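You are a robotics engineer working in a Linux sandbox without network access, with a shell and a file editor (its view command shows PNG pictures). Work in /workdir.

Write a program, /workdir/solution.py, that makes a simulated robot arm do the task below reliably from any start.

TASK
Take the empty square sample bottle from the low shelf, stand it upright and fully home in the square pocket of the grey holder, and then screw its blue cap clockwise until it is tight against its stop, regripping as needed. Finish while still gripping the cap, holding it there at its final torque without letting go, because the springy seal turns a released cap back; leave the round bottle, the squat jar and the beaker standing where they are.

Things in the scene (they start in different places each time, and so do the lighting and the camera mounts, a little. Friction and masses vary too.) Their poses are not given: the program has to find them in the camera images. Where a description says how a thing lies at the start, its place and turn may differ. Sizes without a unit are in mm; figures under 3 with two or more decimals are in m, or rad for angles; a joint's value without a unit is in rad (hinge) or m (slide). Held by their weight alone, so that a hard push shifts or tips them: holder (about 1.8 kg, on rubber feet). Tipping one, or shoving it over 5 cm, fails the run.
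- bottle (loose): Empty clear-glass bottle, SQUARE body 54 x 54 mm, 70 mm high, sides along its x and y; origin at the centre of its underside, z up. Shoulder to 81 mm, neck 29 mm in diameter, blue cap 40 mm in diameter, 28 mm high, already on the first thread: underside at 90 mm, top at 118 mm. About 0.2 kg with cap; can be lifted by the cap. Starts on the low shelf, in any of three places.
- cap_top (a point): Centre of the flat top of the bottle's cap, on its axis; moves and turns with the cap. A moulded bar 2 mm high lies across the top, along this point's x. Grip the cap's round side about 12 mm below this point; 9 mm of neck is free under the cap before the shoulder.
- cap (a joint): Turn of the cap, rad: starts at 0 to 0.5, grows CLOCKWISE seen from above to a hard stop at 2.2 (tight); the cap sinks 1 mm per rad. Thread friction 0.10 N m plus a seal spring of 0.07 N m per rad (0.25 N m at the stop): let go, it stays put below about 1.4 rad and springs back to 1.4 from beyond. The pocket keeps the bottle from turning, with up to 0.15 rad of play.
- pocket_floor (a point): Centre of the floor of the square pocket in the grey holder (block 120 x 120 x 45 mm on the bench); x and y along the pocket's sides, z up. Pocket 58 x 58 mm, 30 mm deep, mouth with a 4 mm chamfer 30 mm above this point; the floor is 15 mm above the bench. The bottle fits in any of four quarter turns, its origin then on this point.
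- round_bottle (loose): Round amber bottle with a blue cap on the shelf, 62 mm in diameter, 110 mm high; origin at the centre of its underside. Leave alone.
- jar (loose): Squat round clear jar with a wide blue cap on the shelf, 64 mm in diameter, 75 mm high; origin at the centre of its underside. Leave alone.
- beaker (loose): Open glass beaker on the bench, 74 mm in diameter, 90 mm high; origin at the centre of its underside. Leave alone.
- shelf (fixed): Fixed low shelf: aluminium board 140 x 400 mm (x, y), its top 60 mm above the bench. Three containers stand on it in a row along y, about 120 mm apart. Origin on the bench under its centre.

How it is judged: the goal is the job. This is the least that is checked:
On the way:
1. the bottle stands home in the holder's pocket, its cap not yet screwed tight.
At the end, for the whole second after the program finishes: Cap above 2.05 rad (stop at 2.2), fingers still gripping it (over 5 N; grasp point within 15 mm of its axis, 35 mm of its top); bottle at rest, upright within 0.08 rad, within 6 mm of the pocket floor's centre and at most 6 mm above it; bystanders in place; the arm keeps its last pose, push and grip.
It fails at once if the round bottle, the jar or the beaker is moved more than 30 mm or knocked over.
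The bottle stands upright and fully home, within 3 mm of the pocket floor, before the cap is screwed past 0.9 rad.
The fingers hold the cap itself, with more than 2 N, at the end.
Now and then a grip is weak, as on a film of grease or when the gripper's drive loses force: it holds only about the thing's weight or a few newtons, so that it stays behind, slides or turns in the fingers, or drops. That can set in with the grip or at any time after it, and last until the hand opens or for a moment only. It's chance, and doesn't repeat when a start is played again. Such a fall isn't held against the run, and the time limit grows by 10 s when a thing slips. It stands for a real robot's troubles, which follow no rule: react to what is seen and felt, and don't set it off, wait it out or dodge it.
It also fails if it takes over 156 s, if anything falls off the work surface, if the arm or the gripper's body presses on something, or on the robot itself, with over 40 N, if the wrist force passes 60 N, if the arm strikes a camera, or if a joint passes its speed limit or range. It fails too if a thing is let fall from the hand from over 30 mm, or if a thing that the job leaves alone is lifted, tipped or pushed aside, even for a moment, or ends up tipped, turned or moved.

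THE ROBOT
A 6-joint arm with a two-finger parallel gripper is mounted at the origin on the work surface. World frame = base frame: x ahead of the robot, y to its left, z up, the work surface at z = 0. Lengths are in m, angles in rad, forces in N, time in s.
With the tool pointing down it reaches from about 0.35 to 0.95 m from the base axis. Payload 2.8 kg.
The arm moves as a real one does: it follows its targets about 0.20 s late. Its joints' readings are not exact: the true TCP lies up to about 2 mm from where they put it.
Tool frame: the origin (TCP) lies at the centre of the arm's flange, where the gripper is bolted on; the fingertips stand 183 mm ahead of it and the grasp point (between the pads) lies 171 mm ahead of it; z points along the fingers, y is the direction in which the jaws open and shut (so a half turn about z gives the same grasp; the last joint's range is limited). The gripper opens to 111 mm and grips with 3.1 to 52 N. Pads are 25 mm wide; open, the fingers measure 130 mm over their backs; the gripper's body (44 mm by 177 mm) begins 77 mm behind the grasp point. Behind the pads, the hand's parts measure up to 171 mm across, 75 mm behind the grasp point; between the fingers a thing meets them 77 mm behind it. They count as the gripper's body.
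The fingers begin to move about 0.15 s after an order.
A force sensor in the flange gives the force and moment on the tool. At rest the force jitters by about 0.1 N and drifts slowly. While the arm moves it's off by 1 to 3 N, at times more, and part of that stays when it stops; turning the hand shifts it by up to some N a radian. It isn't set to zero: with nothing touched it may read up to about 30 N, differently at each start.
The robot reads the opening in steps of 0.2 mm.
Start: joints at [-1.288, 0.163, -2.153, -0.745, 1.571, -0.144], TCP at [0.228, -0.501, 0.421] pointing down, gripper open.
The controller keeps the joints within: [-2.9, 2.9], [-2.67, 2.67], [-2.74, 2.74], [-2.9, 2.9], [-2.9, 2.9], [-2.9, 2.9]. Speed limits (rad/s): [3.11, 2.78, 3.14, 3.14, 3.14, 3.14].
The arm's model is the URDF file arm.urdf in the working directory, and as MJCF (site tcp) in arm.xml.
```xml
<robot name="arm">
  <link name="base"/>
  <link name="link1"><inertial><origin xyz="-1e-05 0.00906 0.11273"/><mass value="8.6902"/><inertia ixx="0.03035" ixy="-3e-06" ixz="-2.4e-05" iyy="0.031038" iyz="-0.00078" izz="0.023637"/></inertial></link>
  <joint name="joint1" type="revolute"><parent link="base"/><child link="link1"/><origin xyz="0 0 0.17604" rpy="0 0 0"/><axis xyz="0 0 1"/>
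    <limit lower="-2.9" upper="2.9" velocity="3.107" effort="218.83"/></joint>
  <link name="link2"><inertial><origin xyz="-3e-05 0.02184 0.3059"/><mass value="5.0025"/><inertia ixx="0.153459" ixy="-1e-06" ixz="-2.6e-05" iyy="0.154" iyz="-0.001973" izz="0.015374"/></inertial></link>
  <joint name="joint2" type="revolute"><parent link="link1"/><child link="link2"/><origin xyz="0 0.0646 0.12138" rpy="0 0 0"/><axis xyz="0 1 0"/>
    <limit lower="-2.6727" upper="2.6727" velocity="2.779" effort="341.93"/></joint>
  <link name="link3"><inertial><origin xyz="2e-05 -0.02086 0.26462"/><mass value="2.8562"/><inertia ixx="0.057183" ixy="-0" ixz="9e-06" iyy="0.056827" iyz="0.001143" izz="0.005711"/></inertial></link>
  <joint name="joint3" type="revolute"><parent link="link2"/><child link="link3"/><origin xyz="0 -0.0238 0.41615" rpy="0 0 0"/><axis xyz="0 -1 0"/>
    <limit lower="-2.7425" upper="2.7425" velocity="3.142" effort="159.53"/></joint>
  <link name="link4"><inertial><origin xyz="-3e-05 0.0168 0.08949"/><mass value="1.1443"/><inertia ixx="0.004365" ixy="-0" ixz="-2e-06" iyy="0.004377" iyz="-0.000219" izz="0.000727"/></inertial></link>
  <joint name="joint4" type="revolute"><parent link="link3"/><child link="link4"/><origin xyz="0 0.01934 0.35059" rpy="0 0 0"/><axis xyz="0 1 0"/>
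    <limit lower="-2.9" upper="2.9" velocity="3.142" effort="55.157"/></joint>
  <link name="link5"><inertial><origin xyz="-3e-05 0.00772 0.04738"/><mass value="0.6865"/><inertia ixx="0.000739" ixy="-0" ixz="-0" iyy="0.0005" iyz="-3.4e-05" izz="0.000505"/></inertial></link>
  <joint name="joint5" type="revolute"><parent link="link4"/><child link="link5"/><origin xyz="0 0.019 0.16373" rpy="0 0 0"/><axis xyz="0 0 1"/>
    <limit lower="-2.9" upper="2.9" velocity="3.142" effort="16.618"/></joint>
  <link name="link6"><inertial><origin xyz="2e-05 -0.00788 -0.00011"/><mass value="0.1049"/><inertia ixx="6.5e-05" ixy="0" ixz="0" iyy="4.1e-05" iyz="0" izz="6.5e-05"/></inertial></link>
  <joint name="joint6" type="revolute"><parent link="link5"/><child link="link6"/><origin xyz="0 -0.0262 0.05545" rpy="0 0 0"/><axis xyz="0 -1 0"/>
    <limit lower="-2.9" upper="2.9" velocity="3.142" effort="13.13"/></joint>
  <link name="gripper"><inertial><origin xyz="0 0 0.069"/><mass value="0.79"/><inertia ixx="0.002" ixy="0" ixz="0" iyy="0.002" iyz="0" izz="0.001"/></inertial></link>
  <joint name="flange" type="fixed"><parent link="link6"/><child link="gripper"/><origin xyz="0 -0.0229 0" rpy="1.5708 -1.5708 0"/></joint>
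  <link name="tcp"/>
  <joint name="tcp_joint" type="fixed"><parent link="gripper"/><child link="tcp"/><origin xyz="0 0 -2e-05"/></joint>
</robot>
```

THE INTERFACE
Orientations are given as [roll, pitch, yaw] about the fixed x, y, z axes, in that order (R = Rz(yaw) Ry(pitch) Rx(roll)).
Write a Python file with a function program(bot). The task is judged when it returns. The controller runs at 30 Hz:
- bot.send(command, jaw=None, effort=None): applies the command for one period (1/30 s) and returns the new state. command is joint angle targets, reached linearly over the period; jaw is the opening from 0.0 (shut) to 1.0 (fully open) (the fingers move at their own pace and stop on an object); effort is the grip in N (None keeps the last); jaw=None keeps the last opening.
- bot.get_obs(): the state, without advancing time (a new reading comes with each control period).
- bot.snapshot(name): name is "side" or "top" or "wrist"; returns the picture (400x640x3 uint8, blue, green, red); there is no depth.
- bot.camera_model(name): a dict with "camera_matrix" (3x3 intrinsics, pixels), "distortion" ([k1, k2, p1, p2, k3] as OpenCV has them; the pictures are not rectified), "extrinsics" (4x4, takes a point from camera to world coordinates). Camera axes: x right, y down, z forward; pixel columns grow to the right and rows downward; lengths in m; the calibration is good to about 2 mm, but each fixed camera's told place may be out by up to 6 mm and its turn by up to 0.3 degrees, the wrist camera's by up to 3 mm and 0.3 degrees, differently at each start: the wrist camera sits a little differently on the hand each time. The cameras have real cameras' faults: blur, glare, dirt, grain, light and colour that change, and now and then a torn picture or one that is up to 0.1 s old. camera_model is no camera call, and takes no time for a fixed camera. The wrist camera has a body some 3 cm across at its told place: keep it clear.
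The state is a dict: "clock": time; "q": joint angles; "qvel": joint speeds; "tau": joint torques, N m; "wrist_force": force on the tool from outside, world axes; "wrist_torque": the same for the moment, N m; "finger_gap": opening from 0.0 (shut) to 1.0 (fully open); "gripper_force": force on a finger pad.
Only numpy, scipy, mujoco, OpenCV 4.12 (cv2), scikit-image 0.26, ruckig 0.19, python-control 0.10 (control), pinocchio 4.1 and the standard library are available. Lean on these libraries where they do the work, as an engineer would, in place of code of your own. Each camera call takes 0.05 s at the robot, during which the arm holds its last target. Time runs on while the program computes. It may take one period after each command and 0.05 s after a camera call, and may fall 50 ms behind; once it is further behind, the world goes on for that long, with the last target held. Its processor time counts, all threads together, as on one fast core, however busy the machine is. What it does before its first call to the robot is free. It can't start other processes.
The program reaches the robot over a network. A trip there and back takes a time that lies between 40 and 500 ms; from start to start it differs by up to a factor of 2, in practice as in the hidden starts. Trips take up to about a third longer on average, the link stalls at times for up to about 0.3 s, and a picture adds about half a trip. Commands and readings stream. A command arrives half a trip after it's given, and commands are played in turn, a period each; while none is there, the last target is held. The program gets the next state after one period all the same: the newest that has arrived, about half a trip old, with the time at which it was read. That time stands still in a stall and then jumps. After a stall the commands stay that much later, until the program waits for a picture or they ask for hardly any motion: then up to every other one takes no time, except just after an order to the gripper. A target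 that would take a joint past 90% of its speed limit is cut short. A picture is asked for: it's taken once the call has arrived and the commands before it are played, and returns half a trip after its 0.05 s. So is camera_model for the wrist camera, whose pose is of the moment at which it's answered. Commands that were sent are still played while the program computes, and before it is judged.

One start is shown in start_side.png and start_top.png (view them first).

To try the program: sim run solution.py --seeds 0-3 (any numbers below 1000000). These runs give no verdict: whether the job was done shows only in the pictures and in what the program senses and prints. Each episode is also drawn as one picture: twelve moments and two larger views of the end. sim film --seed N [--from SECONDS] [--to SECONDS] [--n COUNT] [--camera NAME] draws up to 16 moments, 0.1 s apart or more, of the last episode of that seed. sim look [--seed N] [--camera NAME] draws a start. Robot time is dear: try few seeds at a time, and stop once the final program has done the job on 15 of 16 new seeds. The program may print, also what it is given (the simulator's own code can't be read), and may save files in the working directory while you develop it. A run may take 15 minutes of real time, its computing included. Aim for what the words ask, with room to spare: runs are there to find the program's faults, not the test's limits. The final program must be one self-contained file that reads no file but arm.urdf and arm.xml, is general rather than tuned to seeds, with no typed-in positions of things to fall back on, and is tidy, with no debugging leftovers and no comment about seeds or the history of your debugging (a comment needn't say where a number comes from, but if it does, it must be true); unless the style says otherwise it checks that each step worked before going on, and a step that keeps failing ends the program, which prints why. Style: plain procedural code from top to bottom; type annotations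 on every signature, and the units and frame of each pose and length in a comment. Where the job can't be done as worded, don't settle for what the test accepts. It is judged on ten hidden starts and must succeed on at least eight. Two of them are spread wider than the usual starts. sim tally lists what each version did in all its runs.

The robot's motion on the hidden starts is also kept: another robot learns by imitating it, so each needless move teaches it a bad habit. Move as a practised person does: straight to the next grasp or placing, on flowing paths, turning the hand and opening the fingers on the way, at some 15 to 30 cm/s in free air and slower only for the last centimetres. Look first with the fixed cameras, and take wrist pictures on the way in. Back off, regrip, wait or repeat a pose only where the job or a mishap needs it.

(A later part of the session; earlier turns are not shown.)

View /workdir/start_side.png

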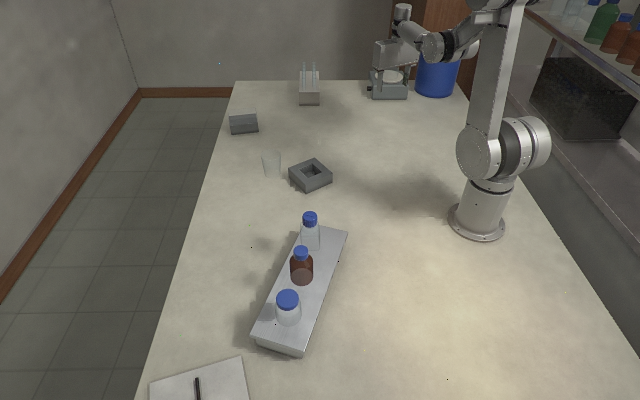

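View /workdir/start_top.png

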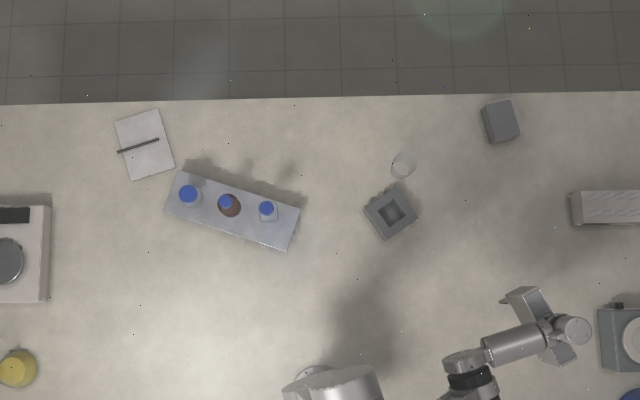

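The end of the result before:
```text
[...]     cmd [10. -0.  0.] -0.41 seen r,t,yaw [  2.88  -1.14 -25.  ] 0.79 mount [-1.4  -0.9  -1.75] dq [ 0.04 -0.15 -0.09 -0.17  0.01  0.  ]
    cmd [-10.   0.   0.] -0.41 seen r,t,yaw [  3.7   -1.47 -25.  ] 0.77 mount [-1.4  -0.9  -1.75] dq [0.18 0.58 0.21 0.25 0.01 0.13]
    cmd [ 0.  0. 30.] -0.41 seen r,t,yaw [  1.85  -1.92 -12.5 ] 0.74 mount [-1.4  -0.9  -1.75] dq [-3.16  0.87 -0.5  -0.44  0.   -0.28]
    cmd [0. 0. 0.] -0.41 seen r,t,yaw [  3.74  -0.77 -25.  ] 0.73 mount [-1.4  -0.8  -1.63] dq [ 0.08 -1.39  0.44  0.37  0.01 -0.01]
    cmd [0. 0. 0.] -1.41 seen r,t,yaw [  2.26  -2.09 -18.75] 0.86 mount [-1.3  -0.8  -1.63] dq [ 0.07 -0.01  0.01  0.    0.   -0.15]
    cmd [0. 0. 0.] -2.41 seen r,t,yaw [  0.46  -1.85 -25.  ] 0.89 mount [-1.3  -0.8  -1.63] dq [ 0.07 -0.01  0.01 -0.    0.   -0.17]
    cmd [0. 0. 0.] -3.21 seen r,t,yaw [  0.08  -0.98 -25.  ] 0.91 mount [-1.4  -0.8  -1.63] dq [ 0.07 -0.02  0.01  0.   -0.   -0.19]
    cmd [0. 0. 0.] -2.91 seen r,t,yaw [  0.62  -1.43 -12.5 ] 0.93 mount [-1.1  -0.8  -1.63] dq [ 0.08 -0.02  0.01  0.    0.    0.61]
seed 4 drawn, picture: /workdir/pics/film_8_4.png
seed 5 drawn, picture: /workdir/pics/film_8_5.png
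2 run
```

```bash
cd /workdir; python3 - <<'E'
s=open('dev/head.py').read()
s=s.replace("""@ directions).max(axis=0)

    def misfit""","""@ directions).max(axis=0) + 0.8

    def misfit""")
old=s[s.index("def fit_holder"):s.index("# ---------------------------------------------------------------- wrist camera")]
new='''def fit_holder(view: View, guess: Array, reach: float) -> tuple[Array, float]:
    """The holder's [x, y, yaw] (world frame) within reach (m) of a guess, and its score."""
    def score(trials: Array) -> Array:
        rise = trials[:, 3, None, None, None] * [0, 0, 1]  # m, takes up the camera's height error
        outer, mouth = (
            edge_contrast(view, square_edges(trials[:, :3], half, HOLDER_TOP) + rise, 0.03)
            for half in (HOLDER_HALF, MOUTH_HALF))
        return (np.abs(outer.mean(axis=2)) + 0.3 * np.abs(mouth.mean(axis=2))).mean(axis=1)

    count = 2 * int(reach / 0.002) + 1
    best, quality = grid_search(score, np.r_[guess, 0.0], np.array([reach, reach, 0.1, 0.002]),
                                (count, count, 5, 3))
    return best[:3], quality


'''
s=s.replace(old,new).replace("QUARTER / 12], 0.003)","QUARTER / 12], 0.004)")
s=s.replace('''MODEL = pin.build''','''FREE_SPEED = 0.28  # m/s
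ACCELERATION = 0.6  # m/s^2
TURN_RADIUS = 0.2  # m of travel that take as long as a turn of one rad
CARRY_GRIP = 18.0  # N; a bottle that meets the holder's rim slides before the force gets large
SCREW_GRIP = 22.0  # N; a cap at its stop slips before the holder is dragged round
CLEAR_GAP = 0.066  # m between the pads as they pass over the cap
HOVER = 0.055  # m from the grip up to where the wrist camera looks at the bottle
MODEL = pin.build''')
open('dev/head.py','w').write(s)
E
cat > dev/tail.py <<'E'


# ---------------------------------------------------------------- motion

def connect(bot: Any) -> Arm:
    """The arm's record, with the wrist camera's told mount (4x4, camera to tool frame)."""
    state = bot.get_obs()
    camera = bot.camera_model("wrist")
    joints = np.array(state["q"])
    return {"bot": bot, "state": state, "joints": joints, "pose": hand_pose(joints), "order": {},
            "camera": camera, "mount": np.linalg.inv(tool_frame(joints)) @ camera["extrinsics"],
            "calibrated": False}


def order_jaws(arm: Arm, gap: float, effort: float | None = None) -> None:
    """Have the next command set the opening (m) and the grip (N)."""
    arm["order"] = {"jaw": gap / JAW_SPAN, "effort": effort}


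def step(arm: Arm, pose: Array) -> None:
    """Command a hand pose for one period."""
    arm["pose"], arm["joints"] = pose, solve_joints(pose, arm["joints"])
    arm["state"] = arm["bot"].send(arm["joints"], **arm["order"])
    arm["order"] = {}


def hold(arm: Arm, seconds: float, until: Callable[[], bool] | None = None) -> bool:
    """Keep the hand where it is; True if `until` came true in that time."""
    for _ in range(round(seconds / PERIOD)):
        step(arm, arm["pose"])
        if until and until():
            return True
    return False


def curve(corners: list[Array]) -> Array:
    """Hand poses along a smooth path from the first corner to the last, rounding the others."""
    degree = min(2, len(corners) - 1)
    knots = np.pad(np.linspace(0, 1, len(corners) - degree + 1), degree, mode="edge")
    return interpolate.BSpline(knots, np.array(corners), degree)(np.linspace(0, 1, 400))


def move(arm: Arm, corners: list[Array], speed_at: Callable[[Array], Array] | None = None,
         until: Callable[[], bool] | None = None) -> bool:
    """Move through hand poses in one sweep; True if `until` cut it short.
    `speed_at` gives the speed limit (m/s) at heights of the grasp point (m, world frame)."""
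    path = curve([arm["pose"], *corners])
    strides = np.diff(path, axis=0) * [1, 1, 1, TURN_RADIUS]
    lengths = np.linalg.norm(strides, axis=1) + 1e-9
    travel = np.r_[0, lengths.cumsum()]
    bend = np.linalg.norm(np.diff(strides / lengths[:, None], axis=0), axis=1) / lengths[1:]
    limit = np.minimum(np.r_[0, np.sqrt(ACCELERATION / (bend + 1e-6)), 0],
                       speed_at(path[:, 2]) if speed_at else FREE_SPEED)
    limit = np.minimum(limit, 0.03 + 4.0 * (travel[-1] - travel))  # a soft arrival
    gain = 2 * ACCELERATION * travel
    speed = np.sqrt(np.abs(np.minimum(
        np.minimum.accumulate(limit ** 2 - gain) + gain,
        np.minimum.accumulate((limit ** 2 + gain)[::-1])[::-1] - gain)))
    times = np.r_[0, (2 * lengths / (speed[1:] + speed[:-1])).cumsum()]
    ticks = np.arange(-PERIOD, times[-1] + 3 * PERIOD, PERIOD)
    poses = np.column_stack([np.interp(ticks, times, column) for column in path.T])
    for pose in ndimage.uniform_filter1d(poses, 5, axis=0, mode="nearest"):
        stride = pose - arm["pose"]
        step(arm, pose)
        if until and until():
            count = int(np.linalg.norm(stride * [1, 1, 1, TURN_RADIUS]) / 0.0015)
            for share in np.linspace(1, 0, count + 2)[1:-1]:  # brake
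                step(arm, arm["pose"] + share * stride)
            return True
    return False


def raised(pose: Array, rise: float) -> Array:
    """A hand pose this much (m) higher."""
    return pose + [0, 0, rise, 0]


def has_cap(arm: Arm) -> bool:
    """Whether the jaws stand as far apart as the cap is wide."""
    return abs(arm["state"]["finger_gap"] * JAW_SPAN - 2 * CAP_RADIUS) < 0.003


def close_on_cap(arm: Arm, effort: float) -> bool:
    """Shut the jaws with this grip (N); True once they press on the cap."""
    order_jaws(arm, 0.0, effort)
    return hold(arm, 1.8, lambda: has_cap(arm) and arm["state"]["gripper_force"] > 0.6 * effort)


def wrist_view(arm: Arm) -> View:
    """A wrist picture once the arm is still; open fingers in it calibrate the camera's mount."""
    hold(arm, 0.35)
    picture = arm["bot"].snapshot("wrist")
    arm["state"] = state = arm["bot"].get_obs()
    tool = tool_frame(state["q"])
    view = make_view({**arm["camera"], "extrinsics": tool @ arm["mount"]}, picture)
    if not arm["calibrated"] and state["finger_gap"] > 0.99:
        shift, score = fit_mount(view, tool, JAW_SPAN)
        if score > 0.33 and np.abs(shift).max() < 0.005:
            arm["mount"][:3, 3] += shift
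            arm["calibrated"] = True
            view["extrinsics"] = tool @ arm["mount"]
    return view


# ---------------------------------------------------------------- the job's steps

def survey(bot: Any) -> tuple[Array, Array, Array]:
    """The bottle's [x, y], its neighbours' and the holder's [x, y, yaw]; m and rad, world frame."""
    for _ in range(4):
        top, side = (make_view(bot.camera_model(name), bot.snapshot(name))
                     for name in ("top", "side"))
        bottle, neighbours, cap_score = find_containers(top, side)
        holder, holder_score = find_holder(top, side, [bottle, *neighbours])
        print("DBG survey", bottle, neighbours.ravel(), holder, cap_score, holder_score)
        if cap_score > 0.2 and holder_score > 0.25:
            return bottle, neighbours, holder
    raise RuntimeError("the fixed cameras do not show the three caps and the holder")


def inspect_bottle(arm: Arm, guess: Array, floors: tuple[float, ...]) -> tuple[Array, float, float]:
    """From above the bottle: its cap's centre (m, world frame), the heading of the cap's bar and
    the cap's turn (rad). `floors` are the heights (m) on which the bottle may be standing."""
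    turns = np.linspace(-0.1, 0.6, 36)
    best_score, best = -1.0, None
    for attempt in range(3):
        if attempt:  # another angle takes glare or dirt off the bottle
            move(arm, [arm["pose"] + [0, 0, 0, 0.35]])
        view = wrist_view(arm)
        found = fit_cap(view, guess, 0.04)
        print("DBG cap", found, arm["mount"][:3, 3], arm["calibrated"])
        if found is None:
            continue
        centre, misfit = found
        floor = min(floors, key=lambda height: abs(height + CAP_MIDDLE - centre[2]))
        cap = at_height(view, centre, floor + CAP_MIDDLE)
        bar, clearness = fit_bar(view, cap)
        if misfit > 2.5 or abs(cap[2] - centre[2]) > 0.018 or clearness < 4:
            continue
        scores = ndimage.gaussian_filter1d(body_scores(view, cap, bar + turns), 1.5, mode="nearest")
        print("DBG body", cap, bar, clearness, turns[scores.argmax()], scores.max(), scores.min())
        if np.ptp(scores) > best_score:
            best_score, best = np.ptp(scores), (cap, bar, float(turns[scores.argmax()]))
        if best_score > 0.12:
            break
    if best is None:
        raise RuntimeError("the wrist camera does not show the square bottle standing upright")
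    return best


def grasp(arm: Arm, cap: Array) -> bool:
    """Come down around the cap centred here (m, world frame) and grip it; True if it is held."""
    grip = np.r_[cap[:2], cap[2] - CAP_MIDDLE + GRIP_HEIGHT, arm["pose"][3]]
    order_jaws(arm, CLEAR_GAP)
    move(arm, [raised(grip, 0.7 * HOVER), raised(grip, 0.3 * HOVER), grip])
    return close_on_cap(arm, CARRY_GRIP)


def carry_route(start: Array, goal: Array, neighbours: Array) -> list[Array]:
    """Hand poses that take the bottle past its neighbours (m, world frame), or else over them."""
    def route(height: float, swerve: float, first: float, second: float) -> list[Array]:
        line = goal - start
        aside = swerve * np.r_[-line[1], line[0], 0, 0] / (np.hypot(*line[:2]) + 1e-9)
        high = [start, start + first * line + aside, start + second * line + aside, goal]
        return [raised(start, 0.015), *(np.r_[p[:2], height + GRIP_HEIGHT, p[3]] for p in high), goal]

    low, high = 0.110, 0.190  # m, the bottle's underside clears the beaker, or the round bottle
    wanted = np.minimum(0.095, np.linalg.norm(neighbours - start[:2], axis=1) - 0.003)
    best_length, best = np.inf, route(high, 0.0, 0.03, 0.9)
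    for swerve in np.linspace(-0.15, 0.15, 13):
        for first, second in ((0.3, 0.75), (0.15, 0.75), (0.02, 0.75), (0.15, 0.5), (0.02, 0.5)):
            corners = route(low, swerve, first, second)
            path = curve([start, *corners])[:, :2]
            length = np.linalg.norm(np.diff(path, axis=0), axis=1).sum()
            room = np.linalg.norm(path[:, None] - neighbours, axis=2).min(axis=0)
            if np.all(room >= wanted) and length < best_length - 0.002:
                best_length, best = length, corners
    return best


def screwing_yaw(holder: Array) -> float:
    """A hand yaw (rad, world frame) at the holder that leaves the last joint the whole thread."""
    return float(np.arctan2(holder[1], holder[0])) + 0.55


def carry(arm: Arm, body_yaw: float, holder: Array, neighbours: Array) -> bool:
    """Bring the bottle over the pocket and square to it; True if it is still in the hand."""
    wanted = screwing_yaw(holder)
    yaw = wanted + wrap(arm["pose"][3] + holder[2] - body_yaw - wanted, QUARTER)
    goal = np.r_[holder[:2], HOLDER_TOP + 0.022 + GRIP_HEIGHT, yaw]
    return not move(arm, carry_route(arm["pose"], goal, neighbours), until=lambda: not has_cap(arm))


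def lower_until_touch(arm: Arm, corners: list[Array], home: Array, resting: Array) -> float | None:
    """Lower the bottle towards the hand pose `home`; how far (m) above it the bottle met something,
    or None. `resting` is the wrist's reading (N, world frame) with nothing touched."""
    pushes = [0.0, 0.0]

    def touched() -> bool:
        pushes.append(arm["state"]["wrist_force"][2] - resting[2])
        near = hand_pose(arm["state"]["q"])[2] < home[2] + 0.003
        return min(pushes[-2:]) > (3.5 if near else 12.0) or not has_cap(arm)

    def speed_at(heights: Array) -> Array:
        return np.interp(heights - home[2], [0.001, 0.009, 0.034, 0.05], [0.003, 0.022, 0.022, 0.06])

    if not move(arm, [*corners, raised(home, -0.008)], speed_at, touched) or not has_cap(arm):
        return None
    height = hand_pose(arm["state"]["q"])[2]
    step(arm, raised(arm["pose"], height - arm["pose"][2]))  # take back what the delay added
    return float(height - home[2])


def insert(arm: Arm, turn: float, holder: Array) -> tuple[float, Array] | None:
    """From just above the pocket, seat the bottle. Gives the heading of its x axis (rad, world
    frame) and the wrist's reading before it touched (N), or None if the bottle was lost."""
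    above = arm["pose"]
    for twist in (0.0, 0.0, 0.0, 0.15, -0.15):
        view = wrist_view(arm)
        if not has_cap(arm):
            return None
        hand, resting = hand_pose(arm["state"]["q"]), arm["state"]["wrist_force"]
        expected = hand[:3] + [0, 0, CAP_MIDDLE - GRIP_HEIGHT]
        found = fit_cap(view, expected, 0.025)
        pocket, score = fit_holder(view, holder, 0.02)
        print("DBG over", found and (found[0] - expected, found[1]), pocket - holder, score)
        if found is None or score < 0.3:
            continue
        slid = found[1] < 1.5 and abs(found[0][2] - expected[2]) > 0.004
        cap = found[0] if slid else at_height(view, found[0], expected[2])
        body_yaw = fit_bar(view, cap)[0] + turn + twist
        skew = wrap(pocket[2] - body_yaw, QUARTER)
        offset = pin.rpy.rpyToMatrix(0.0, 0.0, skew) @ (cap - hand[:3])
        home = np.r_[np.r_[pocket[:2], POCKET_FLOOR + CAP_MIDDLE] - offset, arm["pose"][3] + skew]
        holder[:] = pocket
        short = lower_until_touch(arm, [raised(home, 0.046), raised(home, 0.036)], home, resting)
        print("DBG insert", offset, skew, short)
        if short is None:
            return None
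        if short < 0.006:
            return body_yaw + skew, resting
        print("The bottle caught in the pocket's mouth: lifting it to look again.")
        move(arm, [raised(arm["pose"], above[2] - arm["pose"][2])])
    raise RuntimeError("the bottle does not go into the pocket")


def screw(arm: Arm, axis: Array, expected: float, resting: Array) -> bool:
    """Turn the cap clockwise about the upright axis at [x, y] (m, world frame), following the
    thread down and slowing near the expected travel (rad). True if the stop is felt."""
    start, lever = arm["pose"], np.r_[arm["pose"][:2] - axis, 0.0]
    most = min(expected + 0.3, MODEL.upperPositionLimit[5] - 0.05 - arm["joints"][5])
    zero = arm["state"]["wrist_torque"][2]
    travel, rate, torque, give = 0.0, 0.0, 0.0, np.zeros(3)
    while travel < most and has_cap(arm):
        rate = min(rate + 2.5 * PERIOD, float(np.clip(2.5 * (expected - travel), 0.1, 1.1)))
        travel += rate * PERIOD
        load = arm["state"]["wrist_force"] - resting - [0, 0, 6.0]  # N beyond a light push down
        load -= np.clip(load, [-7, -7, -2], [7, 7, 2])  # less what the sensor's drift explains
        give += np.clip(6e-5 * load, -0.002, 0.002) * PERIOD
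        place = np.r_[axis, start[2] - THREAD_PITCH * travel] + give
        step(arm, np.r_[place + pin.rpy.rpyToMatrix(0.0, 0.0, -travel) @ lever, start[3] - travel])
        torque += 0.5 * (arm["state"]["wrist_torque"][2] - zero - torque)
        if torque > 0.42:
            return True
    return False


def program(bot: Any) -> None:
    cv2.setNumThreads(1)
    arm = connect(bot)
    place, neighbours, holder = survey(bot)
    hover = np.r_[place, SHELF_TOP + GRIP_HEIGHT + HOVER, screwing_yaw(holder)]
    mid = (arm["pose"] + raised(hover, 0.03)) / 2
    mid[:2] *= max(1.0, 0.45 / np.hypot(*mid[:2]))
    move(arm, [mid, raised(hover, 0.03), hover])
    cap, bar, turn = inspect_bottle(arm, np.r_[place, SHELF_TOP + CAP_MIDDLE], (SHELF_TOP,))
    holder[:2] += cap[:2] - place
    neighbours += cap[:2] - place
    assert grasp(arm, cap)
    assert carry(arm, bar + turn, holder, neighbours)
    body_yaw, resting = insert(arm, turn, holder)
    order_jaws(arm, 0.0, SCREW_GRIP)
    y = arm["pose"][3]
    print(screw(arm, holder[:2], CAP_STOP - turn + POCKET_PLAY, resting), y - arm["pose"][3], CAP_STOP - turn + POCKET_PLAY)
    view = wrist_view(arm)
    hand = hand_pose(arm["state"]["q"])
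    f = fit_cap(view, hand[:3], 0.03)
    print(f, at_height(view, f[0], hand[2] - .002) - hand[:3], (body_yaw - fit_bar(view, f[0])[0]) % np.pi, fit_holder(view, holder, 0.02)[0] - holder)
    hold(arm, 1)
E
cat > dev/wrap.py <<'E'

_program = program
def program(bot):
    import pickle, time, traceback
    np.set_printoptions(precision=4, suppress=True, linewidth=200)
    D = {'log': [], 'pics': []}
    class P:
        def send(s, q, jaw=None, effort=None):
            if 'FAULT' in globals(): jaw, effort = FAULT(D, q, jaw, effort)
            o = bot.send(q, jaw=jaw, effort=effort); D['log'].append((np.array(q), o)); return o
        def get_obs(s): return bot.get_obs()
        def camera_model(s, n):
            D[n] = bot.camera_model(n); return D[n]
        def snapshot(s, n):
            im = bot.snapshot(n); D['pics'].append((n, im, bot.get_obs())); return im
    try: _program(P())
    except Exception: print(traceback.format_exc())
    f = f'/workdir/data/run_{time.time_ns()//1000000%10**9}.pkl'; print(f)
    pickle.dump(D, open(f, 'wb'))
E
cat > dev/show.py <<'E'
import sys;sys.path.insert(0,'dev')
from head import *;import pickle,glob
import matplotlib.pyplot as plt
fs=sys.argv[1:] if not sys.argv[1].isdigit() else sorted(glob.glob('data/run_*'))[-int(sys.argv[1]):]
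f,ax=plt.subplots(5,len(fs),figsize=(7*len(fs) if len(fs)>1 else 14,13),squeeze=False,sharex='col');rows=[]
for fn,a in zip(fs,ax.T):
    D=pickle.load(open(fn,'rb'));L=D['log'][100:];g=lambda k:np.array([l[1][k] for l in L]);t=g('clock')
    C=np.array([hand_pose(l[0]) for l in L]);A=np.array([hand_pose(q) for q in g('q')])
    a[0].set_title(fn);a[0].plot(t,(A[:,:3]-A[-1,:3])*1e3);a[0].set_prop_cycle(None);a[0].plot(t,(C[:,:3]-A[-1,:3])*1e3,':');a[0].set_ylim(-10,20)
    a[1].plot(t,np.unwrap(A[:,3]),t,np.unwrap(C[:,3]),':',t,A[:,2]*10);a[2].plot(t,g('wrist_force')-g('wrist_force')[0]);a[3].plot(t,(g('wrist_torque')-g('wrist_torque')[0])[:,2]);a[4].plot(t,g('finger_gap')*111,t,g('gripper_force'))
    for x in a:x.grid()
    w=[p[1] for p in D['pics'] if p[0]=='wrist'];w+=[w[0]*0]*(-len(w)%3);rows+=[np.hstack(w[i:i+3]) for i in range(0,len(w),3)]
plt.tight_layout();plt.savefig('pics/p.png',dpi=85);cv2.imwrite('pics/m.png',np.vstack(rows))
E
cat dev/head.py dev/tail.py dev/wrap.py > dev/try.py; sim run dev/try.py --seeds 0-2; python3 dev/show.py 3
```

View /workdir/pics/p.png

View /workdir/pics/m.png

```text
seed 0: ran (28.72 s, 0.84 s of it while the program computed)
  peaks (forces smoothed over 0.04 s; joint_speed as a share of its limit): {'wrist_N': 33.09, 'joint_speed': 0.35}
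  printed:
    DBG survey [0.602 0.085] [0.629 0.22  0.647 0.331] [ 0.388  -0.188   1.0159] 0.40072101354599 0.5586732625961304
    DBG cap (array([0.5923, 0.0834, 0.155 ]), 1.106155015746344) [ 0.068  -0.0102  0.0204] True
    DBG body [0.5955 0.0841 0.164 ] 0.6981317007977318 138.51128311902863 0.18000000000000002 0.5198121834739138 0.07274596131428583
    DBG over (array([ 0.0003,  0.0006, -0.0016]), 1.0999290636710097) [ 0.0005 -0.0008 -0.0312] 0.6046658599605639
    DBG insert [ 0.001   0.0008 -0.002 ] -0.015607197240737225 0.02918559636076301
    The bottle caught in the pocket's mouth: lifting it to look again.
    DBG over (array([0.0007, 0.0006, 0.0002]), 1.0806908088002334) [ 0.0007 -0.0005  0.0125] 0.58147859945006
    DBG insert [ 0.0006  0.0006 -0.002 ] -0.0031071972407372694 0.02606021716187537
    The bottle caught in the pocket's mouth: lifting it to look again.
    DBG over (array([0.0012, 0.0008, 0.0009]), 1.0768368533166048) [-0.0005  0.0003 -0.0125] 0.6074552996818479
    DBG insert [ 0.0008  0.0006 -0.002 ] 0.0018460952792059837 -0.0009018039604088424
    True 2.15232613216681 2.095
    (array([ 0.3817, -0.191 ,  0.1161]), 0.798396012194559) [-0.     -0.0006 -0.002 ] 2.293694490192345 [ 0.0015 -0.0025 -0.0188]
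    /workdir/data/run_213950644.pkl
seed 1: ran (33.46 s, 0.81 s of it while the program computed)
  peaks (forces smoothed over 0.04 s; joint_speed as a share of its limit): {'wrist_N': 32.62, 'joint_speed': 0.19}
  printed:
    DBG survey [0.569 0.145] [0.557 0.265 0.578 0.019] [ 0.508  -0.211   1.3215] 0.5357280373573303 0.5346313714981079
    DBG cap (array([0.5673, 0.1349, 0.1583]), 0.6683740641848712) [ 0.0672 -0.0075  0.0199] True
    DBG body [0.569  0.1356 0.164 ] 1.2566370614359172 71.02961411516105 0.26 0.44987582249111846 0.08778134586100372
    DBG over (array([-0.    ,  0.0005, -0.0015]), 2.099897920188993) [ 0.0005 -0.001  -0.0437] 0.623564969249312
    DBG insert [ 0.0007  0.0006 -0.002 ] -0.011997319680907337 0.029282921689951086
    The bottle caught in the pocket's mouth: lifting it to look again.
    DBG over (array([0.0008, 0.0005, 0.0016]), 1.7452953237324127) [ 0.     -0.0005  0.0187] 0.6429010404306296
    DBG insert [ 0.0001  0.0004 -0.002 ] 0.024205972839035805 0.023588356340109556
    The bottle caught in the pocket's mouth: lifting it to look again.
    DBG over (array([0.0021, 0.0002, 0.0048]), 1.6939260426684013) [0.     0.0003 0.    ] 0.6155430436314675
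    DBG insert [ 0.     0.    -0.002] -0.010700612200850612 0.01705519958697088
    The bottle caught in the pocket's mouth: lifting it to look again.
    DBG over (array([ 0.0036, -0.0002,  0.0076]), 1.9526918262666497) [ 0.0002  0.0003 -0.0187] 0.5969528998617348
    DBG insert [ 0.0002 -0.0005 -0.002 ] -0.17945061220085035 0.012850330287737327
    The bottle caught in the pocket's mouth: lifting it to look again.
    DBG over (array([ 0.002 , -0.0007,  0.0054]), 2.3693532279906897) [ 0.0002 -0.0003  0.025 ] 0.6596451496092225
    DBG insert [-0.0003 -0.0006 -0.002 ] 0.32008231299858236 0.011261386134015783
    The bottle caught in the pocket's mouth: lifting it to look again.
    Traceback (most recent call last):
      File "/workdir/dev/try.py", line 652, in program
        try: _program(P())
             ~~~~~~~~^^^^^
      File "/workdir/dev/try.py", line 628, in program
        body_yaw, resting = insert(arm, turn, holder)
                            ~~~~~~^^^^^^^^^^^^^^^^^^^
      File "/workdir/dev/try.py", line 591, in insert
        raise RuntimeError("the bottle does not go into the pocket")
    RuntimeError: the bottle does not go into the pocket
    
    /workdir/data/run_213953581.pkl
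seed 2: ran (24.23 s, 0.65 s of it while the program computed)
  peaks (forces smoothed over 0.04 s; joint_speed as a share of its limit): {'wrist_N': 16.8, 'joint_speed': 0.35}
  printed:
    DBG survey [0.545 0.151] [0.461 0.385 0.494 0.271] [ 0.5725 -0.194   1.3961] 0.5501380562782288 0.5284794569015503
    DBG cap (array([0.5334, 0.1503, 0.1607]), 0.31295485944789625) [ 0.069  -0.0098  0.0191] True
    DBG body [0.5346 0.1507 0.164 ] 1.8849555921538759 38.804972066147684 0.4600000000000001 0.46284003143693414 0.07198625832073711
    DBG over (array([-0.0007, -0.0002, -0.0014]), 0.6067846996760982) [ 0.0042 -0.0018 -0.025 ] 0.6725220815904365
    DBG insert [-0.0003  0.0003 -0.002 ] -0.03133116318161622 0.0011980369992549422
    True 1.901104745766421 1.8150000000000002
    (array([ 0.5663, -0.1954,  0.1161]), 0.5103663271910145) [ 0.0004  0.0003 -0.002 ] 2.3310777214922025 [ 0.0008 -0.0005 -0.0437]
    /workdir/data/run_213947105.pkl
seed 0 drawn, picture: /workdir/pics/film_11_0.png
seed 1 drawn, picture: /workdir/pics/film_11_1.png
seed 2 drawn, picture: /workdir/pics/film_11_2.png
3 run
```

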